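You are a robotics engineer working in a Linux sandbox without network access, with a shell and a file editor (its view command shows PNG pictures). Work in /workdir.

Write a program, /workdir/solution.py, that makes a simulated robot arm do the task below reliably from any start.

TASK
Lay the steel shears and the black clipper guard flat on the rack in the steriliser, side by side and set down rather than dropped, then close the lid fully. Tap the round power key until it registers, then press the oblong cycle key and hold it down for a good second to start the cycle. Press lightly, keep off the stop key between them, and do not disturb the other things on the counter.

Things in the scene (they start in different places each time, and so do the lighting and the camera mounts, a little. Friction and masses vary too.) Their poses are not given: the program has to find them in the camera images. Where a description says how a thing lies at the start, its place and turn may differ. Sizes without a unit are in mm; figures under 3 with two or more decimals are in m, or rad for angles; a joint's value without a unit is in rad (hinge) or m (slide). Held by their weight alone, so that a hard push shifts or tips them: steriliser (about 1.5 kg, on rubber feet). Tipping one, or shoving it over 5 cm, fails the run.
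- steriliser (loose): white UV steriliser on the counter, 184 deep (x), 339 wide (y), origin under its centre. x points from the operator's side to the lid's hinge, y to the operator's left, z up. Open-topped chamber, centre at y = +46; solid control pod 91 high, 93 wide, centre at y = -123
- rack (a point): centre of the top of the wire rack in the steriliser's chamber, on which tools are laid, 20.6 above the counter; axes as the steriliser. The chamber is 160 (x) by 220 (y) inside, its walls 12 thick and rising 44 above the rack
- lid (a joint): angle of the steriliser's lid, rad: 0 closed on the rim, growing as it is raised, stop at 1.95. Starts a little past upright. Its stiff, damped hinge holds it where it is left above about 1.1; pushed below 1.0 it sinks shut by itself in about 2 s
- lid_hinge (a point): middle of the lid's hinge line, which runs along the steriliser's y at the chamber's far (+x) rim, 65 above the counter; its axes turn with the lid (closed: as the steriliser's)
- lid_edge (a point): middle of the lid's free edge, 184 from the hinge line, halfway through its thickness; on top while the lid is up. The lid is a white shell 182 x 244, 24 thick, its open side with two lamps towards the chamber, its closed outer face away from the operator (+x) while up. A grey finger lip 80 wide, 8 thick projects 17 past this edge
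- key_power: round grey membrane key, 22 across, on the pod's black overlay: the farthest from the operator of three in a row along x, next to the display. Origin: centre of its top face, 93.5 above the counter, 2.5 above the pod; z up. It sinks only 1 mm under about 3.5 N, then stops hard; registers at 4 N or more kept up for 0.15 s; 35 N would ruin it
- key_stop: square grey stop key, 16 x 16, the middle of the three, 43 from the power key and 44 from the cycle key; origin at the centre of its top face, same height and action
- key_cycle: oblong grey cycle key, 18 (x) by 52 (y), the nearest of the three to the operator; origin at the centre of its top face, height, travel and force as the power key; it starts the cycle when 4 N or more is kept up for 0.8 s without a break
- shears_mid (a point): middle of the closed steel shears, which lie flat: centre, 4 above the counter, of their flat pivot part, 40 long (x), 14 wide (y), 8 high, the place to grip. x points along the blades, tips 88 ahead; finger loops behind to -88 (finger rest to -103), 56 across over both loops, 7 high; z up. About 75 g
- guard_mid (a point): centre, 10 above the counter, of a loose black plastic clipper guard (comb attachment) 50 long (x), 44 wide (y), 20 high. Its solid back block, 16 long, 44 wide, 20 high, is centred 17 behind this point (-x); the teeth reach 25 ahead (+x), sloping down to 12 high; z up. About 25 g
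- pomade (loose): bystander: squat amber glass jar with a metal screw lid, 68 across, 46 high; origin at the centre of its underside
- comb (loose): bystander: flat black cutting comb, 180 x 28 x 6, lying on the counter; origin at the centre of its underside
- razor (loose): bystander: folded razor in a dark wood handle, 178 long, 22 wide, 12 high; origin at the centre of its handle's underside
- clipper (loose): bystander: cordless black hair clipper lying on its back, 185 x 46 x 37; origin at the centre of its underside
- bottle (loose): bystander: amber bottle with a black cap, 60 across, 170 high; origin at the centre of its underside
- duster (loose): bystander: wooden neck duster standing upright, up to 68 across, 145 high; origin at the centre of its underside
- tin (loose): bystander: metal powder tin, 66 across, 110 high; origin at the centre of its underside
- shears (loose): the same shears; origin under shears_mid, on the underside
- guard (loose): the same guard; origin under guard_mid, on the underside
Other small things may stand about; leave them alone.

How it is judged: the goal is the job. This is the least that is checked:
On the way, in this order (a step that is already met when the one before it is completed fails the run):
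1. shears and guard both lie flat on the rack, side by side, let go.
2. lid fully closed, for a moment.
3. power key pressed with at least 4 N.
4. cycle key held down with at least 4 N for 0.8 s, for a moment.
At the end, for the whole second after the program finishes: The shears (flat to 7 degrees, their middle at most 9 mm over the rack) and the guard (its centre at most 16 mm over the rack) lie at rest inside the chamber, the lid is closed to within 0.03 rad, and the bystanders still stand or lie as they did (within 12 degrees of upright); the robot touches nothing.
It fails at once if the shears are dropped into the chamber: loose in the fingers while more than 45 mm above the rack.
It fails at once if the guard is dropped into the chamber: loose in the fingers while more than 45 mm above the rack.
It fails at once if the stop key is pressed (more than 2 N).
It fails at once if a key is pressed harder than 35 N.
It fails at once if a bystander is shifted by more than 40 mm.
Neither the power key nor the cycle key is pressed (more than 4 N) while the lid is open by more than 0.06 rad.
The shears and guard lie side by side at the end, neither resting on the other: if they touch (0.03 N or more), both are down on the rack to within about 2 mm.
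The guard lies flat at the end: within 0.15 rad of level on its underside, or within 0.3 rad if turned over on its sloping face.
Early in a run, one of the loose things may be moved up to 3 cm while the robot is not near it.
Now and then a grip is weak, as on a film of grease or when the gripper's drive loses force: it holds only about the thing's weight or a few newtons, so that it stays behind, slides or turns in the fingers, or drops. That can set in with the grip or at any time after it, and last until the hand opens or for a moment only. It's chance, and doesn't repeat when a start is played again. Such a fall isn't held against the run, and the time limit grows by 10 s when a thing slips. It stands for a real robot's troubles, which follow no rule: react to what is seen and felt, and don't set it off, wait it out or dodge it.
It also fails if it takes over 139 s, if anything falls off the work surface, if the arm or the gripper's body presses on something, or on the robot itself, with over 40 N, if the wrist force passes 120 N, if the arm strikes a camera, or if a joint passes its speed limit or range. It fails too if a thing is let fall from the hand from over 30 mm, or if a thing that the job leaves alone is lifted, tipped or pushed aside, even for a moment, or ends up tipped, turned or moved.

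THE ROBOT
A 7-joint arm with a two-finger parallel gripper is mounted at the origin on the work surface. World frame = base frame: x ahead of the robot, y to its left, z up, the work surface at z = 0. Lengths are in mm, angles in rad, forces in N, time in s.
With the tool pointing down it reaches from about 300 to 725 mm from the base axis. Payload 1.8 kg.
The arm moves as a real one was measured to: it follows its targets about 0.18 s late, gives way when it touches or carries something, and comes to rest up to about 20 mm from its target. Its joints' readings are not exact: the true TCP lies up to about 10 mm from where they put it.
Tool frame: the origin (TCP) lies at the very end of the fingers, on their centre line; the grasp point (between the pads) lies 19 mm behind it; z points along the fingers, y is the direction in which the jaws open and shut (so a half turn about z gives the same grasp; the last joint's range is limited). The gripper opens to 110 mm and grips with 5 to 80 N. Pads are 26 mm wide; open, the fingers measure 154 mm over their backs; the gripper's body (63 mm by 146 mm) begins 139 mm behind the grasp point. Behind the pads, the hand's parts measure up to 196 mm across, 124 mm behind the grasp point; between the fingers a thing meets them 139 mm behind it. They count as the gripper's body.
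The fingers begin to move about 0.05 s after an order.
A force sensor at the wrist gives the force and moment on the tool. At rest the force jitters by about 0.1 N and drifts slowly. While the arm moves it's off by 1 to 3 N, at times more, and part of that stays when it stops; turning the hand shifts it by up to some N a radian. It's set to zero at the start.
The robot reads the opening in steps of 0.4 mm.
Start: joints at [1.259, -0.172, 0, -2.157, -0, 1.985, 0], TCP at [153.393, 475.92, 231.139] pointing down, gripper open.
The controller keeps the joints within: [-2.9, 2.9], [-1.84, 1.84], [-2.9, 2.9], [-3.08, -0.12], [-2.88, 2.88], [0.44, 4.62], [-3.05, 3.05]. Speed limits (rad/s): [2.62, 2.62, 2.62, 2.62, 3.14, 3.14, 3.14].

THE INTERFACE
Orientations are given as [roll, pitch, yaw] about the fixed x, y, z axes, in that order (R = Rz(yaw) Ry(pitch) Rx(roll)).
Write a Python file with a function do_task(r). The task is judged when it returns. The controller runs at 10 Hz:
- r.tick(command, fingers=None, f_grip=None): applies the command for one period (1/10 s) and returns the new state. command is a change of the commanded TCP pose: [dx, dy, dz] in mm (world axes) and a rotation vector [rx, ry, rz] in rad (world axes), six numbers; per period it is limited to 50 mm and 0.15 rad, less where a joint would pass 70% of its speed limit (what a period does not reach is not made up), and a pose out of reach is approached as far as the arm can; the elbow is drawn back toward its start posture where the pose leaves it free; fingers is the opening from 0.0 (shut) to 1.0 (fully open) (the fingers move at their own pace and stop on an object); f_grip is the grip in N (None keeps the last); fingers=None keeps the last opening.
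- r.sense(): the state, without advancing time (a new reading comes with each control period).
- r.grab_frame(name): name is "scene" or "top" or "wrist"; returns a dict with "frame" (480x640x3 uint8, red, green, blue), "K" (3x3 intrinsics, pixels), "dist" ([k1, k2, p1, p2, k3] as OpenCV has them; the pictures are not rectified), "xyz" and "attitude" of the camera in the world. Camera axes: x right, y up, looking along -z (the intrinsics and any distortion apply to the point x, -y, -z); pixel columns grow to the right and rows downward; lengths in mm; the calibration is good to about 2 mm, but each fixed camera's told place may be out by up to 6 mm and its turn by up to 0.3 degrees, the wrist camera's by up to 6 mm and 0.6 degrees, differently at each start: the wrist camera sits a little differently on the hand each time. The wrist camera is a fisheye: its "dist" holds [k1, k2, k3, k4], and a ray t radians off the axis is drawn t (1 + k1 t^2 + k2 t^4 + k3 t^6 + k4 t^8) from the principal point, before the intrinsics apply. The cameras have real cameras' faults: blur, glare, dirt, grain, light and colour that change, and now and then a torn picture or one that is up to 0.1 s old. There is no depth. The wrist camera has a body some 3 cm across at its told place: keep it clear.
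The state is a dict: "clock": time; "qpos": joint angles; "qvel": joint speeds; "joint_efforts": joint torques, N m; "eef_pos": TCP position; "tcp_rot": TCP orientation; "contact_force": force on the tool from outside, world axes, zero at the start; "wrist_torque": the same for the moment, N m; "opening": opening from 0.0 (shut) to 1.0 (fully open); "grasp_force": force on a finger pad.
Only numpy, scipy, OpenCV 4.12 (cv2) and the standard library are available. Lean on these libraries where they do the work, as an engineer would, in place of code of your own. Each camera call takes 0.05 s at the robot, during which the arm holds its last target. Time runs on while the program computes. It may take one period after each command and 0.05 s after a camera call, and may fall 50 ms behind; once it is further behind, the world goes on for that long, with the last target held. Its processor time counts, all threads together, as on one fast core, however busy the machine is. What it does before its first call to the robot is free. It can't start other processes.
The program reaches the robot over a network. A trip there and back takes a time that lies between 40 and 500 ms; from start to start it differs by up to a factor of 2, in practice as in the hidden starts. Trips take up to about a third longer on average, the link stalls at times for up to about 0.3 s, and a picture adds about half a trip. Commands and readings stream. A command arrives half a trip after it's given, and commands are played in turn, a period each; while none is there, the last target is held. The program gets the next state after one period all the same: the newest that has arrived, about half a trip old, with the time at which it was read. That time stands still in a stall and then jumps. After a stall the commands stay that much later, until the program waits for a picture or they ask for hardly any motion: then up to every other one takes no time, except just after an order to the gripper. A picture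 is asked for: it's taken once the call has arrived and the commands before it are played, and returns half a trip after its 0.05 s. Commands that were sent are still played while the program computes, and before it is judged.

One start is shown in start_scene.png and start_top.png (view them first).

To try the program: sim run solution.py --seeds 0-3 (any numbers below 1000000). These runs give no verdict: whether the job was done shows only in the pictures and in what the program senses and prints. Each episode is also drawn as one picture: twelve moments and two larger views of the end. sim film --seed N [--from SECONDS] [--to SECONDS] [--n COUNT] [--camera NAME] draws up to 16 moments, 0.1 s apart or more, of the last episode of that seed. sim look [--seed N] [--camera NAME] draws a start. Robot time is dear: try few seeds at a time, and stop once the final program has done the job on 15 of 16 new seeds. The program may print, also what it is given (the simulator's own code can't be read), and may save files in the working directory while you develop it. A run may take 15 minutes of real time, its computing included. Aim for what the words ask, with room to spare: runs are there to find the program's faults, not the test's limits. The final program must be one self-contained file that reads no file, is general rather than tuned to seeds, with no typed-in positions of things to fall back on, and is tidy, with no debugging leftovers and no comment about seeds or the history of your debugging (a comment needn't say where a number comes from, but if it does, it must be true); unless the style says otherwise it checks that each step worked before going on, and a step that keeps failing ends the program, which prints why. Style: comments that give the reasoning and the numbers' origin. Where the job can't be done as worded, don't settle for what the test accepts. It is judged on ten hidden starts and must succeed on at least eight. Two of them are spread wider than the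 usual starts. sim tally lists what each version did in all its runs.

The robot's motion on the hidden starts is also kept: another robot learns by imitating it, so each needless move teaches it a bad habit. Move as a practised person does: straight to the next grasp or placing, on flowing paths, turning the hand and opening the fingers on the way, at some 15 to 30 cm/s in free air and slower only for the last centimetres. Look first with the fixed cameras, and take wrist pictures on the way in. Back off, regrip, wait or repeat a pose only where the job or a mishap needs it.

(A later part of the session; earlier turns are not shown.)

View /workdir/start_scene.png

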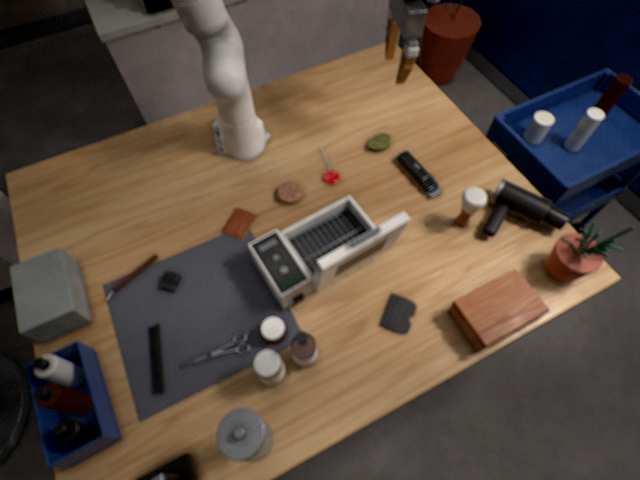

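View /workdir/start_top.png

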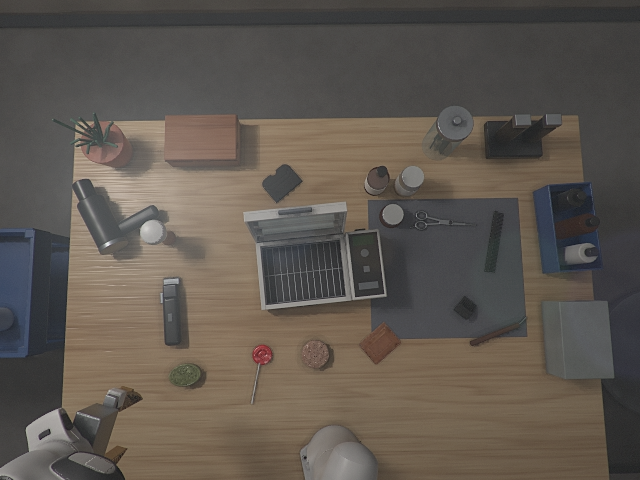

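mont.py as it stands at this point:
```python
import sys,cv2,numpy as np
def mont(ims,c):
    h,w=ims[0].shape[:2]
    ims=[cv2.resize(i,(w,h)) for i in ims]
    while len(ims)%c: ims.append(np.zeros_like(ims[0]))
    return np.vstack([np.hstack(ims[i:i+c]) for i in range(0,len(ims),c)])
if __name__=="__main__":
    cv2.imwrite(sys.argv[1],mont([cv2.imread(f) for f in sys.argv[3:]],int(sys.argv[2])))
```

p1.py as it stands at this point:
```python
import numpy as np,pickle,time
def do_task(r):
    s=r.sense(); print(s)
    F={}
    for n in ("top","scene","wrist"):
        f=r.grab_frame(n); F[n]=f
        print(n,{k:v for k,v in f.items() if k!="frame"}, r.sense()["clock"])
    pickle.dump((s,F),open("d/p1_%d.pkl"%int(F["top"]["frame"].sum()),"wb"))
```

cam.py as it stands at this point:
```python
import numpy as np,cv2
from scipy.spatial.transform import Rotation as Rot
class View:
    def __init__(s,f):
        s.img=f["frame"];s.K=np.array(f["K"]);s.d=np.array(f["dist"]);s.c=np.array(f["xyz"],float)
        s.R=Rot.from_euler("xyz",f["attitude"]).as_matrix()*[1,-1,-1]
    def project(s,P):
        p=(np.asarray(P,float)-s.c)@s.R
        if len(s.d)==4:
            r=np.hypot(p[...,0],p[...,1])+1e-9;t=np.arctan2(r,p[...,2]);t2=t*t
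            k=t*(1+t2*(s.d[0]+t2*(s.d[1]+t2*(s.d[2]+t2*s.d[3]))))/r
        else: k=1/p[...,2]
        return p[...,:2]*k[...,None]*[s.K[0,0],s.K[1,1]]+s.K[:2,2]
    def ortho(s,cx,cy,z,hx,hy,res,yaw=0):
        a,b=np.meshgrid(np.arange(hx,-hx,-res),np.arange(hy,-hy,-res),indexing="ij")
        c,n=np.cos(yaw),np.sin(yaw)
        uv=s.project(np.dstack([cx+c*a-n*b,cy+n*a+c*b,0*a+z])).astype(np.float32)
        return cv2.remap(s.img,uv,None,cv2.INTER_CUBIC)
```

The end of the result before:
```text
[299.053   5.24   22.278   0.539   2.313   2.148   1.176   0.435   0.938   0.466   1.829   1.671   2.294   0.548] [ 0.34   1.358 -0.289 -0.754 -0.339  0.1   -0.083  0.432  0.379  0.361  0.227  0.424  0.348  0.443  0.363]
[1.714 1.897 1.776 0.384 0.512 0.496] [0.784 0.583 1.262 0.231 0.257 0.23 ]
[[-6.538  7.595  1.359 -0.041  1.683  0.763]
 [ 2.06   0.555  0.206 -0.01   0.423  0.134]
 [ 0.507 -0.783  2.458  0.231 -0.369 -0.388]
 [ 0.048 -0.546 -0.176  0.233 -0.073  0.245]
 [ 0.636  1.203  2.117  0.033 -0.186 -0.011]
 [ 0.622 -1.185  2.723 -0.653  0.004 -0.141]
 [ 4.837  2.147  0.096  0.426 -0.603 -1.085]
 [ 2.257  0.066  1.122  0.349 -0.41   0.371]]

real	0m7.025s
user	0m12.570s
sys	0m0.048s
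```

```bash
cd /workdir; mkdir -p L; for s in 1 2 3 4 5 6; do cp pics/look_$s.png L/t$s.png; done; cp start_top.png L/t0.png; time (for s in $(seq 7 41); do f=$(sim look --seed $s --camera top | awk '{print $2}'); mv $f L/t$s.png; done)
python3 - <<'E'
import cv2
from mont import mont
cv2.imwrite("m.jpg",mont([cv2.resize(cv2.imread(f"L/t{s}.png")[130:370,320:560],None,fx=1.2,fy=1.2,interpolation=cv2.INTER_CUBIC) for s in range(42)],7))
E
```

View /workdir/m.jpg

```text

real	1m32.133s
user	0m0.886s
sys	0m0.261s
```

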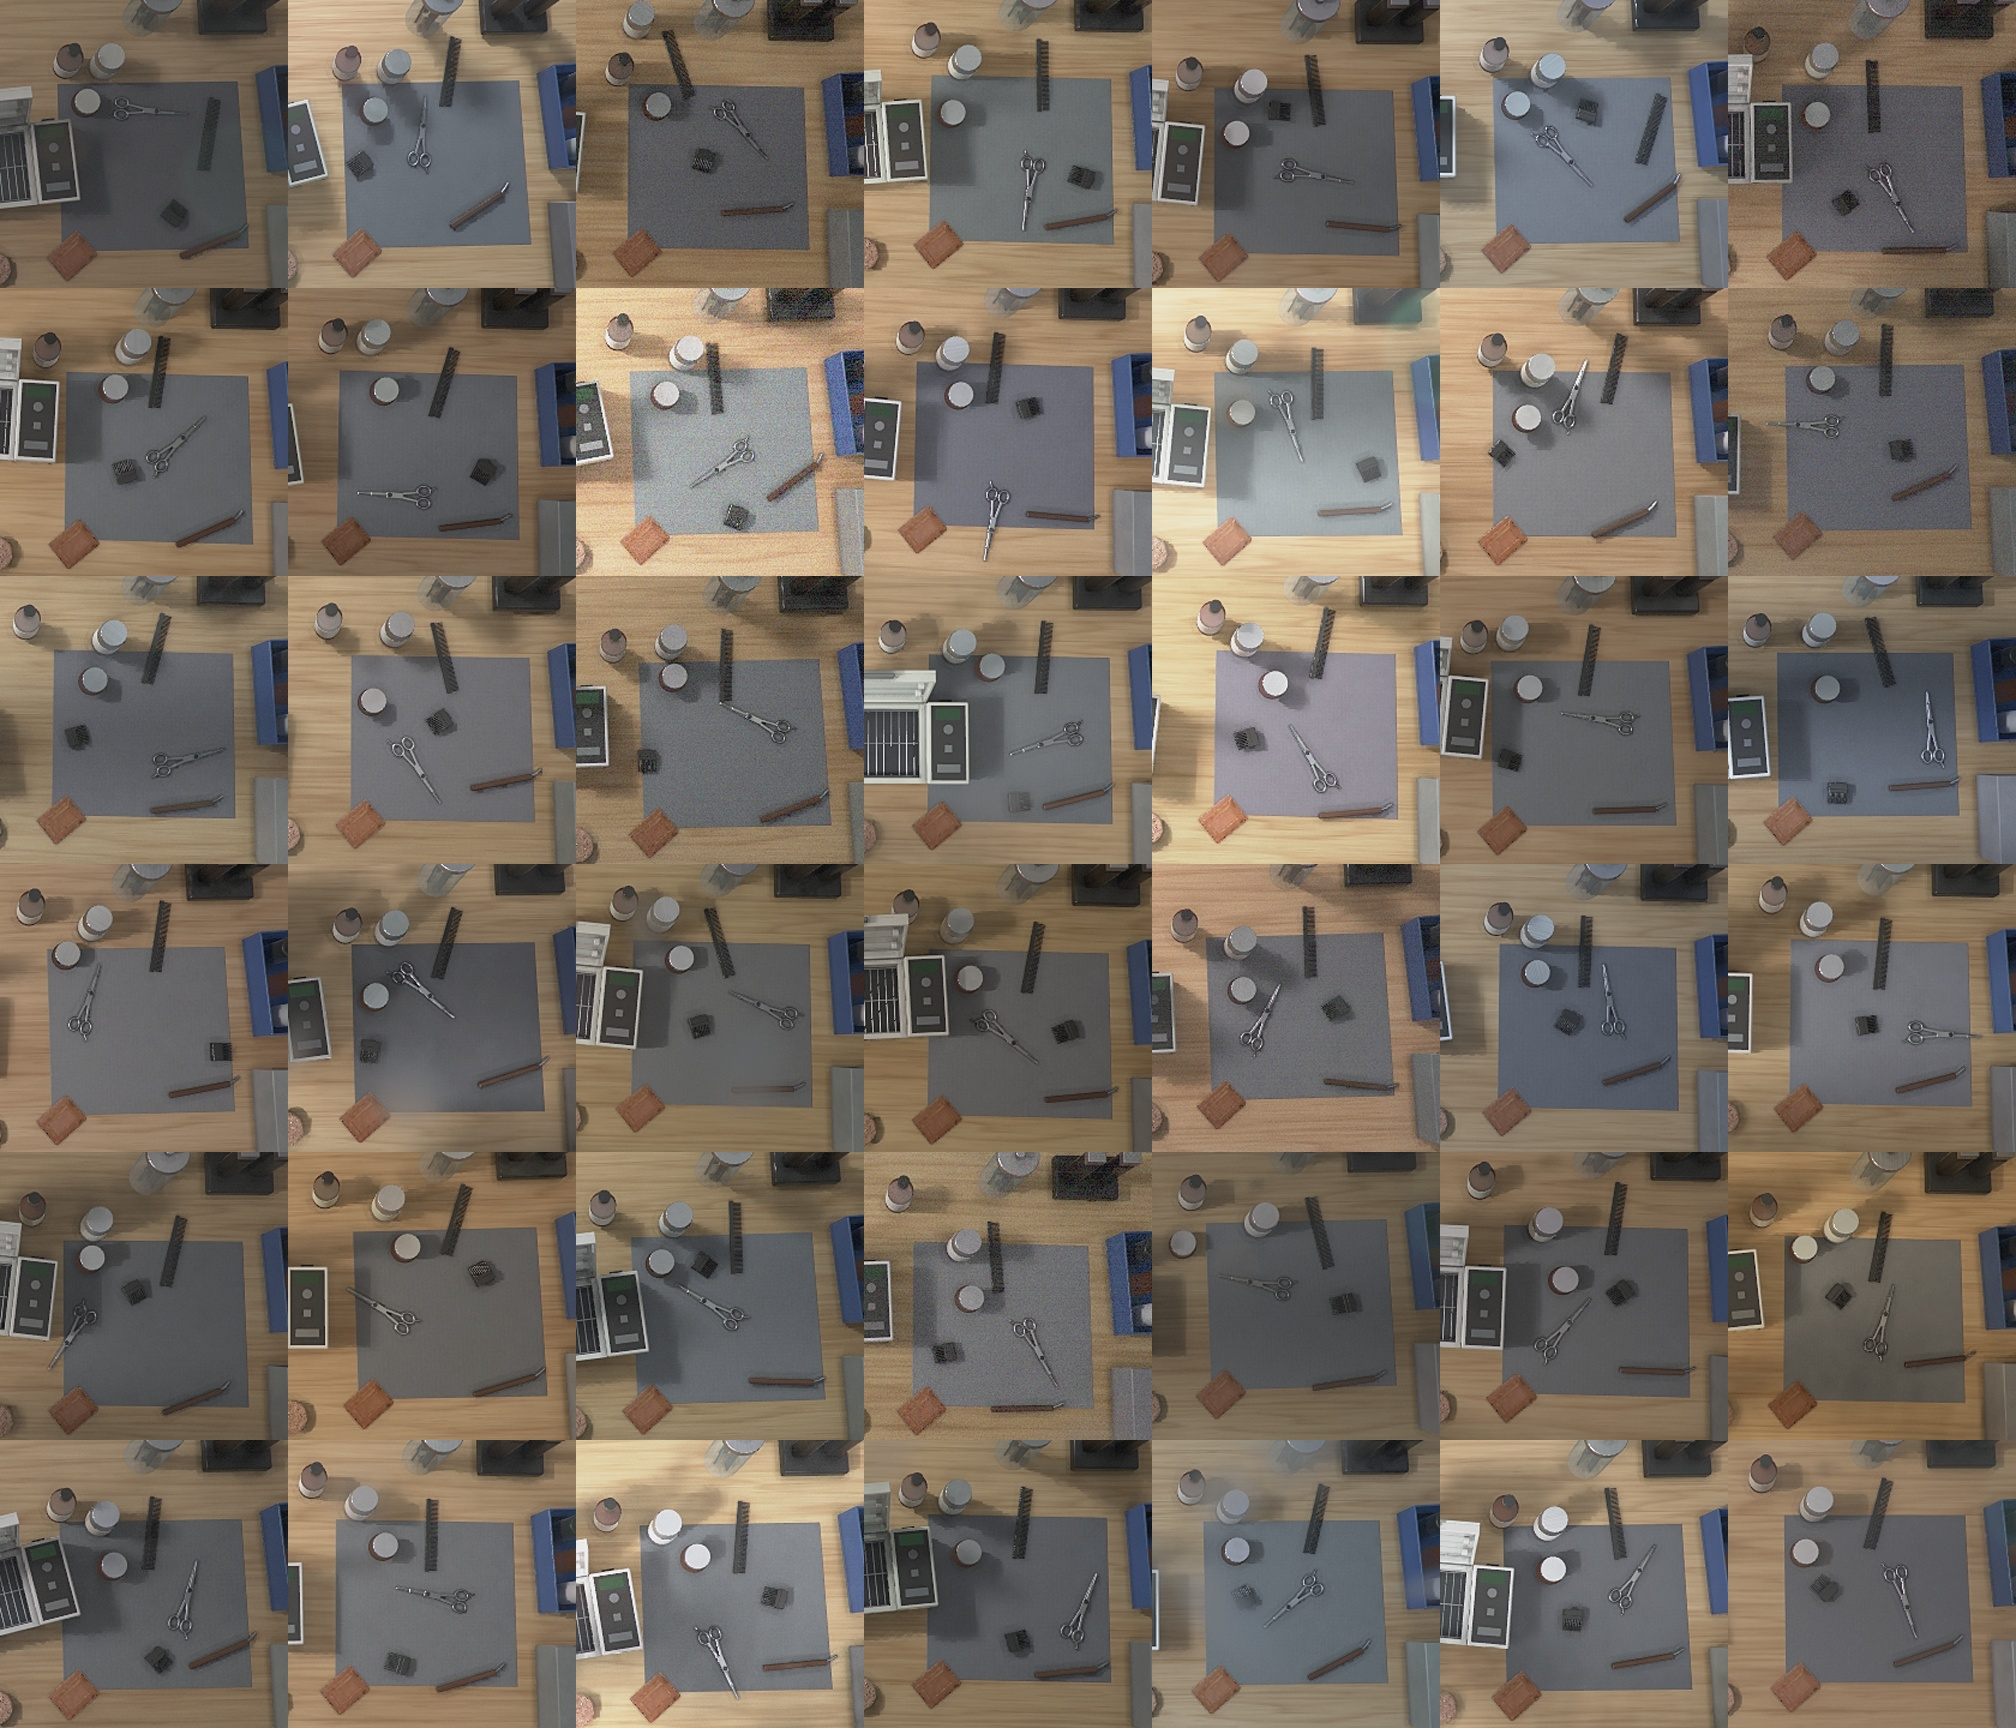

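```bash
cd /workdir; mv d/p1_103153204.pkl d/s1.pkl; mv d/p1_88994300.pkl d/s2.pkl
cat > p1.py <<'E'
import pickle
def do_task(r):
    s=r.sense()
    F={n:r.grab_frame(n) for n in ("top","scene","wrist")}
    print(r.sense()["clock"])
    pickle.dump((s,F),open("d/tmp.pkl","wb"))
E
for s in 0 4 6 9 10 12 13 16 17 21 22 28 30 35 36 39; do sim run p1.py --seeds $s | grep -A1 printed | tail -1; mv d/tmp.pkl d/s$s.pkl; done
python3 - <<'E'
import pickle
from cam import *
L,P=pickle.load(open("d/p2.pkl","rb"))
def grid(im,hx,hy,res,st=20):
    im=np.clip(im*1.6,0,255).astype(np.uint8)[...,::-1].copy()
    for x in range(-200,200,st):
        for y in range(-200,200,st):
            cv2.circle(im,(int((hy-y)/res),int((hx-x)/res)),2 if x or y else 4,(0,0,255),-1)
    return im
a=grid(View(P[2][1]).ortho(570,-310,6,125,50,.2,-.145),125,50,.2)
b=grid(View(P[9][1]).ortho(490,-150,18,62.5,45,.1,2.2),62.5,45,.1,10)
c=grid(View(P[13][1]).ortho(528,-5,91,125,100,.2,.236),125,100,.2)
cv2.imwrite("m.jpg",np.hstack([a,b,c]))
E
```

View /workdir/m.jpg

```text
    1.7833
    1.6167
    1.3
    1.4417
    1.6
    2.225
    1.8583
    1.7667
    1.9667
    1.55
    1.6833
    1.1833
    1.3167
    1.5583
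    1.5667
    1.4167
```

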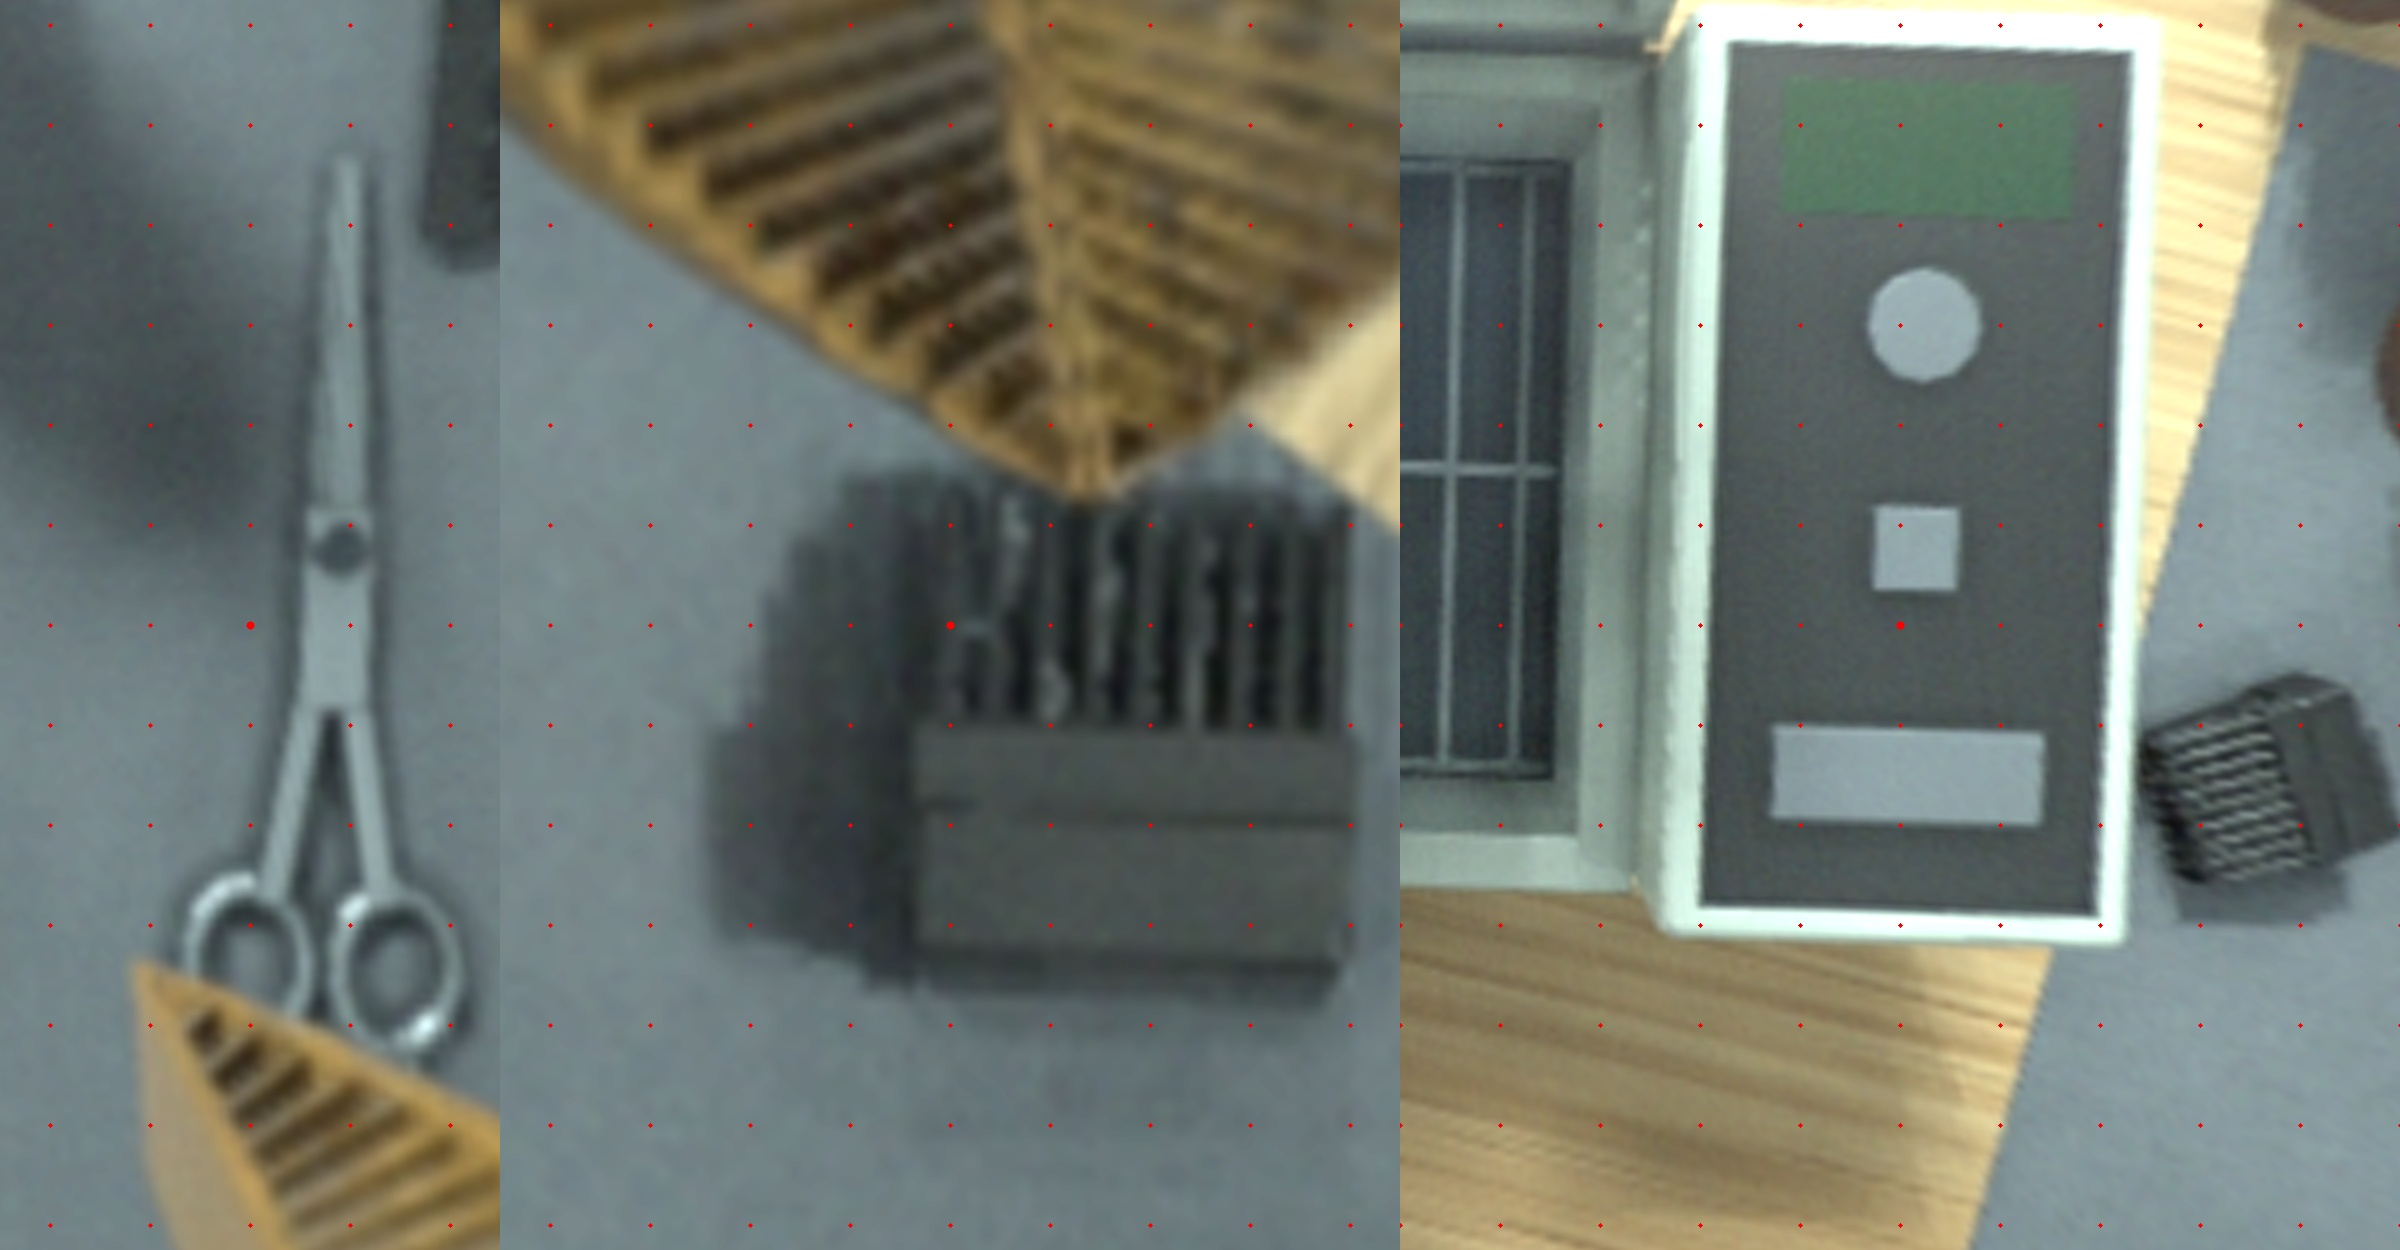

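```bash
cd /workdir; cat > a_vision.py <<'E'
"""Load a UV steriliser with shears and a clipper guard, shut it and start its cycle.

The fixed cameras say roughly where things are. Their errors and the arm's add up to some
20 mm, and a thing may be moved meanwhile, so every grasp, placing and key press is aimed
with one wrist picture taken on the way in. Heights are found by touch.

Units: mm, rad, N, s. Sizes come from the task description unless marked "measured", which
means read off the robot's own pictures or logs.
"""
from collections import namedtuple

import cv2
import numpy as np
from scipy import fft
from scipy.interpolate import BSpline
from scipy.optimize import minimize
from scipy.spatial.transform import Rotation

cv2.setNumThreads(1)  # all threads' time is counted, so more of them only add overhead
UP = np.array([0.0, 0.0, 1.0])


class Failure(Exception):
    """A step that cannot be completed; the message says why."""


def wrap(angle, period=2 * np.pi):
    return (angle + period / 2) % period - period / 2


def turn(yaw):
    c, s = np.cos(yaw), np.sin(yaw)
    return np.array([[c, -s, 0], [s, c, 0], [0, 0, 1]])


def attitude(pose):
    """Rotation of a pose [x, y, z, yaw, pitch, roll]."""
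    return Rotation.from_euler("ZYX", pose[3:]).as_matrix()


def to_world(pose, points):
    return np.asarray(points, float) @ attitude(pose).T + pose[:3]


def to_local(pose, points):
    return (np.asarray(points, float) - pose[:3]) @ attitude(pose)


def level(point, yaw):
    return np.r_[point, yaw, 0.0, 0.0]


# ---------------------------------------------------------------------------------------
# Edge models. Colours and brightness change with the light, outlines do not. A model has
# one row per edge point: position, tangent, and a sign: +1 if the left of the tangent (the
# inside of an anticlockwise outline) is the brighter side, -1 if the darker, 0 if either.
# ---------------------------------------------------------------------------------------

def line(a, b, sign=0, step=3.0):
    a, b = np.array(a, float), np.array(b, float)
    length = np.linalg.norm(b - a)
    n = max(1, round(length / step))
    points = a + (np.arange(n)[:, None] + 0.5) / n * (b - a)
    return np.c_[points, np.tile(np.r_[(b - a) / length, sign], (n, 1))]


def rectangle(x0, x1, y0, y1, z, sign=0, step=3.0):
    c = [(x0, y0, z), (x1, y0, z), (x1, y1, z), (x0, y1, z)]
    return np.vstack([line(c[i - 1], c[i], sign, step) for i in range(4)])


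def ellipse(x, y, z, rx, ry, sign=0, step=3.0):
    t = np.linspace(0, 2 * np.pi, round(np.pi * (rx + ry) / step), endpoint=False)
    tangent = np.c_[-rx * np.sin(t), ry * np.cos(t), 0 * t]
    tangent /= np.linalg.norm(tangent, axis=1, keepdims=True)
    return np.c_[x + rx * np.cos(t), y + ry * np.sin(t), z + 0 * t, tangent, sign + 0 * t]


def shears_edges():
    """Steel may look lighter or darker than its ground; only the screw is always dark.
    Blade taper, shanks, loop centres and screw are measured."""
    parts = [ellipse(12, 0, 8, 5, 5, -1, 2), line((-88, -19, 5), (-102, -23, 5))]
    for side, loop_x in ((1, -69), (-1, -72)):
        parts += [line((20, 5.5 * side, 6), (88, 2.5 * side, 6)),
                  line((-20, 7 * side, 7), (20, 7 * side, 7)),
                  line((-20, 7 * side, 6), (-54, 13.5 * side, 6)),
                  line((-22, 2 * side, 6), (-56, 8 * side, 6)),
                  ellipse(loop_x, 14.7 * side, 5, 16.5, 13.5, 0, 4),
                  ellipse(loop_x, 14.7 * side, 5, 11.5, 8.5)]
    return np.vstack(parts)


def guard_edges():
    """A dark outline, and the grain of the teeth, which tells its front from its sides.
    Seen from above the teeth begin 3 mm behind the middle (measured)."""
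    c = [(-25, -22, 20), (-3, -22, 19), (25, -22, 12), (25, 22, 12), (-3, 22, 19), (-25, 22, 20)]
    outline = np.vstack([line(c[i - 1], c[i], -1, 2) for i in range(6)])
    teeth = [line((0, y, 17), (22, y, 12), 0, 4) for y in np.linspace(-18, 18, 12)]
    return outline, np.vstack([outline, *teeth])


RACK_Z, RIM_Z, POD_Z, KEY_Z = 20.6, 65.0, 91.0, 93.5
CHAMBER_Y, POD_Y = 46.0, -123.0
CHAMBER_HALF = np.array([80.0, 110.0])
STOP_X = -14.0  # measured
POWER_X, CYCLE_X = STOP_X + 43, STOP_X - 44
HINGE = np.array([92.0, CHAMBER_Y, RIM_Z])

SHEARS_EDGES = shears_edges()
GUARD_OUTLINE, GUARD_EDGES = guard_edges()
# The pod's top about its own centre: black overlay (172 x 80, measured) and the three keys.
POD_EDGES = np.vstack([rectangle(-86, 86, -40, 40, POD_Z, -1, 5),
                       ellipse(POWER_X, 0, KEY_Z, 11, 11, 1),
                       rectangle(STOP_X - 8, STOP_X + 8, -8, 8, KEY_Z, 1),
                       rectangle(CYCLE_X - 9, CYCLE_X + 9, -26, 26, KEY_Z, 1)])

# The round bystanders that stand among the tools and are tall enough to meet the hand.
Jar = namedtuple("Jar", "radius height edges")
JARS = (Jar(33, 110, ellipse(0, 0, 110, 32, 32, 1)),  # tin: bright lid
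        Jar(34, 46, ellipse(0, 0, 46, 31, 31, 1)),  # pomade: bright lid
        Jar(30, 170, ellipse(0, 0, 170, 13, 13, -1)))  # bottle: black cap (radii measured)


def soft_gradient(image, sigma, floor):
    """Gradient of log brightness, squashed to below unit length so that a faint edge counts
    nearly as much as a glaring one. floor is the slope per pixel that counts 0.7."""
    smooth = np.log(cv2.GaussianBlur(image, (0, 0), sigma) + 12)  # 12: damps grain in the dark
    gx, gy = (cv2.Scharr(smooth, cv2.CV_32F, i, 1 - i, scale=1 / 32) for i in (1, 0))
    size = np.sqrt(gx * gx + gy * gy + floor ** 2)
    return cv2.merge([gx / size, gy / size])


class View:
    """One picture with its camera's pose."""

    def __init__(self, shot):
        self.rgb = shot["frame"]
        self.grey = cv2.cvtColor(self.rgb, cv2.COLOR_RGB2GRAY).astype(np.float32)
        self.gradient = soft_gradient(self.grey, 0.6, 0.05)
        self.K, self.dist = np.array(shot["K"]), np.array(shot["dist"])
        self.origin = np.array(shot["xyz"], float)
        self.axes = Rotation.from_euler("xyz", shot["attitude"]).as_matrix() * [1, -1, -1]
        self.clear = np.ones_like(self.grey)  # 0 where the hand hides the scene

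    def project(self, points):
        """Pixels of world points. OpenCV's projectPoints also builds Jacobians, too slow
        for whole maps while the robot waits."""
        p = (np.asarray(points) - self.origin) @ self.axes
        x, y, z = p[..., 0], p[..., 1], p[..., 2]
        if len(self.dist) == 4:
            r = np.hypot(x, y) + 1e-9
            t = np.arctan2(r, z)
            scale = t * np.polyval(np.r_[self.dist[::-1], 1], t * t) / r
            u, v = x * scale, y * scale
        else:
            k1, k2, p1, p2, k3 = self.dist
            x, y = x / z, y / z
            r2 = x * x + y * y
            scale = 1 + r2 * (k1 + r2 * (k2 + r2 * k3)) + 2 * p1 * y + 2 * p2 * x
            u, v = x * scale + p2 * r2, y * scale + p1 * r2
        return np.stack([u * self.K[0, 0] + self.K[0, 2], v * self.K[1, 1] + self.K[1, 2]], -1)

    def score(self, edges, pose):
        """How well the model's visible edges match the picture: 0 by chance, 1 at best."""
        ends = self.project(to_world(pose, [edges[:, :3], edges[:, :3] + edges[:, 3:6]]))
        at, along = ends[:1].astype(np.float32), ends[1] - ends[0]
        along /= np.linalg.norm(along, axis=1, keepdims=True) + 1e-9
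        g = cv2.remap(self.gradient, at, None, cv2.INTER_LINEAR)[0]
        seen = cv2.remap(self.clear, at, None, cv2.INTER_LINEAR)[0]
        across = g[:, 0] * along[:, 1] - g[:, 1] * along[:, 0]
        match = np.where(edges[:, 6], edges[:, 6] * across, 2 * across ** 2 - (g * g).sum(1))
        return float(match @ seen / max(seen.sum(), 0.6 * len(edges)))  # a scrap proves little

    def refine(self, edges, pose, steps):
        """Climb to the best nearby pose. steps: first step of each pose entry, 0 to fix it."""
        basis = np.diag(np.asarray(steps, float))[np.nonzero(steps)]
        start = np.vstack([np.zeros(len(basis)), np.eye(len(basis))])
        best = minimize(lambda x: -self.score(edges, pose + x @ basis), start[0],
                        method="Nelder-Mead",
                        options=dict(initial_simplex=start, xatol=0.08, fatol=1e-3, maxfev=200))
        return pose + best.x @ basis, -best.fun

    def sweep(self, edges, centre, half, cell, yaws):
        """Score a level model at every yaw and every place of a grid (centre +- half, at
        centre's height), by FFT correlation on the picture redrawn from straight above.
        Returns the grid's points and, for each, the best score and its yaw."""
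        reach = int(np.hypot(edges[:, 0], edges[:, 1]).max() / cell) + 2
        nx, ny = (np.broadcast_to(half, 2) / cell).astype(int) + reach
        x, y = np.meshgrid(np.arange(-nx, nx + 1) * cell, np.arange(-ny, ny + 1) * cell)
        grid = np.dstack([x, y, 0 * x]) + centre
        at = self.project(grid + UP * edges[:, 2].mean()).astype(np.float32)
        flat = cv2.remap(self.grey, at, None, cv2.INTER_LINEAR, borderMode=cv2.BORDER_REPLICATE)
        # Directions are complex numbers: squaring one forgets which side is the brighter.
        g = soft_gradient(flat, 0.7, 0.04).view(np.complex64)[..., 0]
        g = g * cv2.remap(self.clear, at, None, cv2.INTER_LINEAR)
        shape = [fft.next_fast_len(n) for n in g.shape]
        spectra = fft.fft2([g, g * g], shape)
        place, normal = edges[:, :2] @ [1, 1j] / cell, 1j * (edges[:, 3:5] @ [1, 1j])
        inner = np.s_[reach:g.shape[0] - reach, reach:g.shape[1] - reach]
        scores = []
        for spin in np.exp(1j * np.asarray(yaws)):
            p, n = place * spin, normal * spin
            cells = np.rint(p.imag).astype(int), np.rint(p.real).astype(int)
            stamp = np.zeros([2, *shape], np.complex64)
            np.add.at(stamp[0], cells, n * edges[:, 6])
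            np.add.at(stamp[1], cells, n * n * (edges[:, 6] == 0))
            scores.append(fft.ifft2((spectra * fft.fft2(stamp).conj()).sum(0)).real[inner])
        scores = np.array(scores) / len(edges)
        return grid[inner], scores.max(0), np.asarray(yaws)[scores.argmax(0)]

    def find(self, edges, centre, half, cell, yaws):
        """The best level pose of a model near centre, and its score."""
        grid, scores, yaw = self.sweep(edges, centre, half, cell, yaws)
        best = peak(scores)
        return self.refine(edges, level(grid[best], yaw[best]), [1.5, 1.5, 0, 0.03, 0, 0])


def peak(scores):
    return np.unravel_index(scores.argmax(), scores.shape)


def fan(middle, half, step):
    """Yaws to try: middle +- half."""
    return middle + np.arange(-half, half + 1e-6, step)
E
cat > t1.py <<'E'
from a_vision import *
import pickle,glob,time
from mont import mont
np.set_printoptions(suppress=True,linewidth=200,precision=2)
def draw(im,v,e,p,c,k=3):
    for u in v.project(to_world(p,e[:,:3])): cv2.circle(im,tuple(np.rint((u+.5)*k-.5).astype(int).tolist()),1,c,-1)
def second(g,s):
    b=peak(s);return s[b],s[np.linalg.norm(g-g[b],axis=2)>50].max()
if __name__=="__main__":
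  O=[]
  for n in [0,1,2,4,6,9,10,12,13,16,17,21,22,28,30,35,36,39]:
    s,F=pickle.load(open(f"d/s{n}.pkl","rb"));t0=time.process_time()
    T,S=View(F["top"]),View(F["scene"]);C=np.array([480,0,0.]);H=[280,600]
    pod,ps=T.find(POD_EDGES,C,H,4,fan(0,.9,.06))
    p2,ps2=S.find(POD_EDGES,pod[:3],40,3,[pod[3]]);S.origin+=(pod-p2)[:3]
    g,sc,y=T.sweep(SHEARS_EDGES,C,H,3,fan(0,np.pi,.07));b=peak(sc);sh,ss=T.refine(SHEARS_EDGES,level(g[b],y[b]),[1.5,1.5,0,.03,0,0]);s2=second(g,sc)
    g,a,y=T.sweep(GUARD_OUTLINE,C,H,3,fan(0,np.pi/2,.17));_,b_,_=S.sweep(GUARD_OUTLINE,C,H,3,fan(0,np.pi/2,.17))
    c=(a+cv2.dilate(b_,np.ones((5,5))))/2;b=peak(c);gu,gs=T.find(GUARD_EDGES,g[b],8,2,fan(0,np.pi,.1))
    im=cv2.resize(T.rgb[...,::-1],None,fx=3,fy=3,interpolation=cv2.INTER_CUBIC)
    o=np.r_[second(g,a),second(g,b_),second(g,c),gs];J=[]
    for j,col in zip(JARS,[(255,0,0),(0,255,255),(255,0,255)]):
        g,a,_=T.sweep(j.edges,np.array([600,-250,0]),[280,300],3,[0]);_,b_,_=S.sweep(j.edges,np.array([600,-250,0]),[280,300],3,[0])
        c=(a+cv2.dilate(b_,np.ones((5,5))))/2;J+=second(g,c);draw(im,T,j.edges,level(g[peak(c)],0),col)
    print(n,np.r_[ps,ps2,(pod-p2)[[0,1,3]]],np.r_[ss,s2],o,np.array(J),"%.2f"%(time.process_time()-t0))
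    draw(im,T,POD_EDGES,pod,(0,0,255));draw(im,T,SHEARS_EDGES[::2],sh,(0,0,255));draw(im,T,GUARD_EDGES[::3],gu,(0,255,0));O.append(cv2.resize(im[420:1080,960:1620],(440,440),interpolation=cv2.INTER_AREA))
  cv2.imwrite("m.jpg",mont(O,5))
E
python3 t1.py
```

View /workdir/m.jpg

```text
0 [ 0.88  0.89 13.45 -0.72 -0.  ] [0.61 0.52 0.46] [0.77 0.72 0.76 0.74 0.72 0.71 0.37] [0.95 0.52 0.98 0.78 0.91 0.76] 0.55
1 [ 0.89  0.87 -8.56 10.23  0.  ] [0.39 0.45 0.44] [0.8  0.74 0.87 0.84 0.84 0.77 0.5 ] [0.51 0.47 0.96 0.53 0.84 0.75] 0.42
2 [ 0.93  0.9   8.93 -5.24 -0.  ] [0.46 0.51 0.49] [0.75 0.75 0.87 0.81 0.79 0.73 0.3 ] [0.58 0.43 0.98 0.48 0.88 0.71] 0.40
4 [ 0.87  0.9   8.09  3.84 -0.01] [0.45 0.51 0.5 ] [0.86 0.72 0.88 0.77 0.87 0.71 0.44] [0.92 0.55 0.98 0.77 0.89 0.75] 0.40
6 [ 0.87  0.88 -2.59 -2.22 -0.01] [0.43 0.49 0.49] [0.89 0.8  0.91 0.84 0.9  0.78 0.52] [0.84 0.47 0.98 0.76 0.91 0.7 ] 0.40
9 [ 0.92  0.9  11.02 -2.35 -0.01] [0.42 0.5  0.47] [0.83 0.77 0.9  0.9  0.82 0.78 0.47] [0.85 0.52 0.97 0.65 0.91 0.77] 0.45
10 [ 0.89  0.91 -1.5  -5.01 -0.  ] [0.48 0.54 0.5 ] [0.87 0.75 0.88 0.83 0.87 0.76 0.53] [0.91 0.58 0.99 0.77 0.91 0.75] 0.42
12 [ 0.88  0.85 -4.77  6.33 -0.  ] [0.6  0.5  0.49] [0.92 0.77 0.9  0.79 0.91 0.76 0.54] [0.84 0.62 0.98 0.68 0.93 0.79] 0.42
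13 [0.9  0.9  9.65 4.19 0.  ] [0.45 0.52 0.5 ] [0.83 0.72 0.9  0.88 0.86 0.79 0.45] [0.72 0.57 0.96 0.62 0.94 0.77] 0.43
16 [ 0.9   0.77 -9.93 -8.67 -0.01] [0.48 0.52 0.5 ] [0.81 0.8  0.76 0.71 0.76 0.74 0.52] [0.55 0.38 0.88 0.51 0.83 0.66] 0.43
17 [  0.9    0.85 -10.64   5.99  -0.  ] [0.49 0.5  0.48] [0.75 0.74 0.89 0.78 0.74 0.74 0.28] [0.82 0.5  0.96 0.72 0.92 0.74] 0.45
21 [ 0.92  0.85  8.67  3.82 -0.  ] [0.46 0.53 0.5 ] [0.93 0.8  0.9  0.75 0.91 0.7  0.54] [0.91 0.61 0.92 0.7  0.89 0.69] 0.41
22 [ 0.87  0.89  4.93 -5.48  0.  ] [0.56 0.54 0.51] [0.81 0.75 0.89 0.82 0.85 0.75 0.48] [0.84 0.51 0.98 0.72 0.91 0.68] 0.40
28 [ 0.92  0.88 -1.1  -0.88  0.  ] [0.46 0.5  0.48] [0.85 0.74 0.85 0.8  0.85 0.75 0.51] [0.84 0.44 0.95 0.76 0.83 0.71] 0.40
30 [ 0.89  0.89 -8.92 -5.28  0.01] [0.46 0.53 0.51] [0.87 0.75 0.83 0.82 0.85 0.78 0.48] [0.68 0.48 0.97 0.63 0.94 0.78] 0.40
35 [ 0.94  0.89 -0.26  5.68  0.01] [0.45 0.51 0.49] [0.86 0.74 0.87 0.82 0.87 0.72 0.45] [0.81 0.6  0.98 0.67 0.92 0.72] 0.40
36 [ 0.93  0.89 -2.95 -9.7  -0.01] [0.49 0.51 0.5 ] [0.79 0.75 0.87 0.78 0.83 0.72 0.39] [0.82 0.48 0.97 0.65 0.92 0.75] 0.44
39 [ 0.85  0.88 -5.95 -4.94  0.01] [0.43 0.49 0.49] [0.74 0.74 0.82 0.79 0.73 0.72 0.43] [0.83 0.56 0.98 0.69 0.92 0.7 ] 0.42
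```

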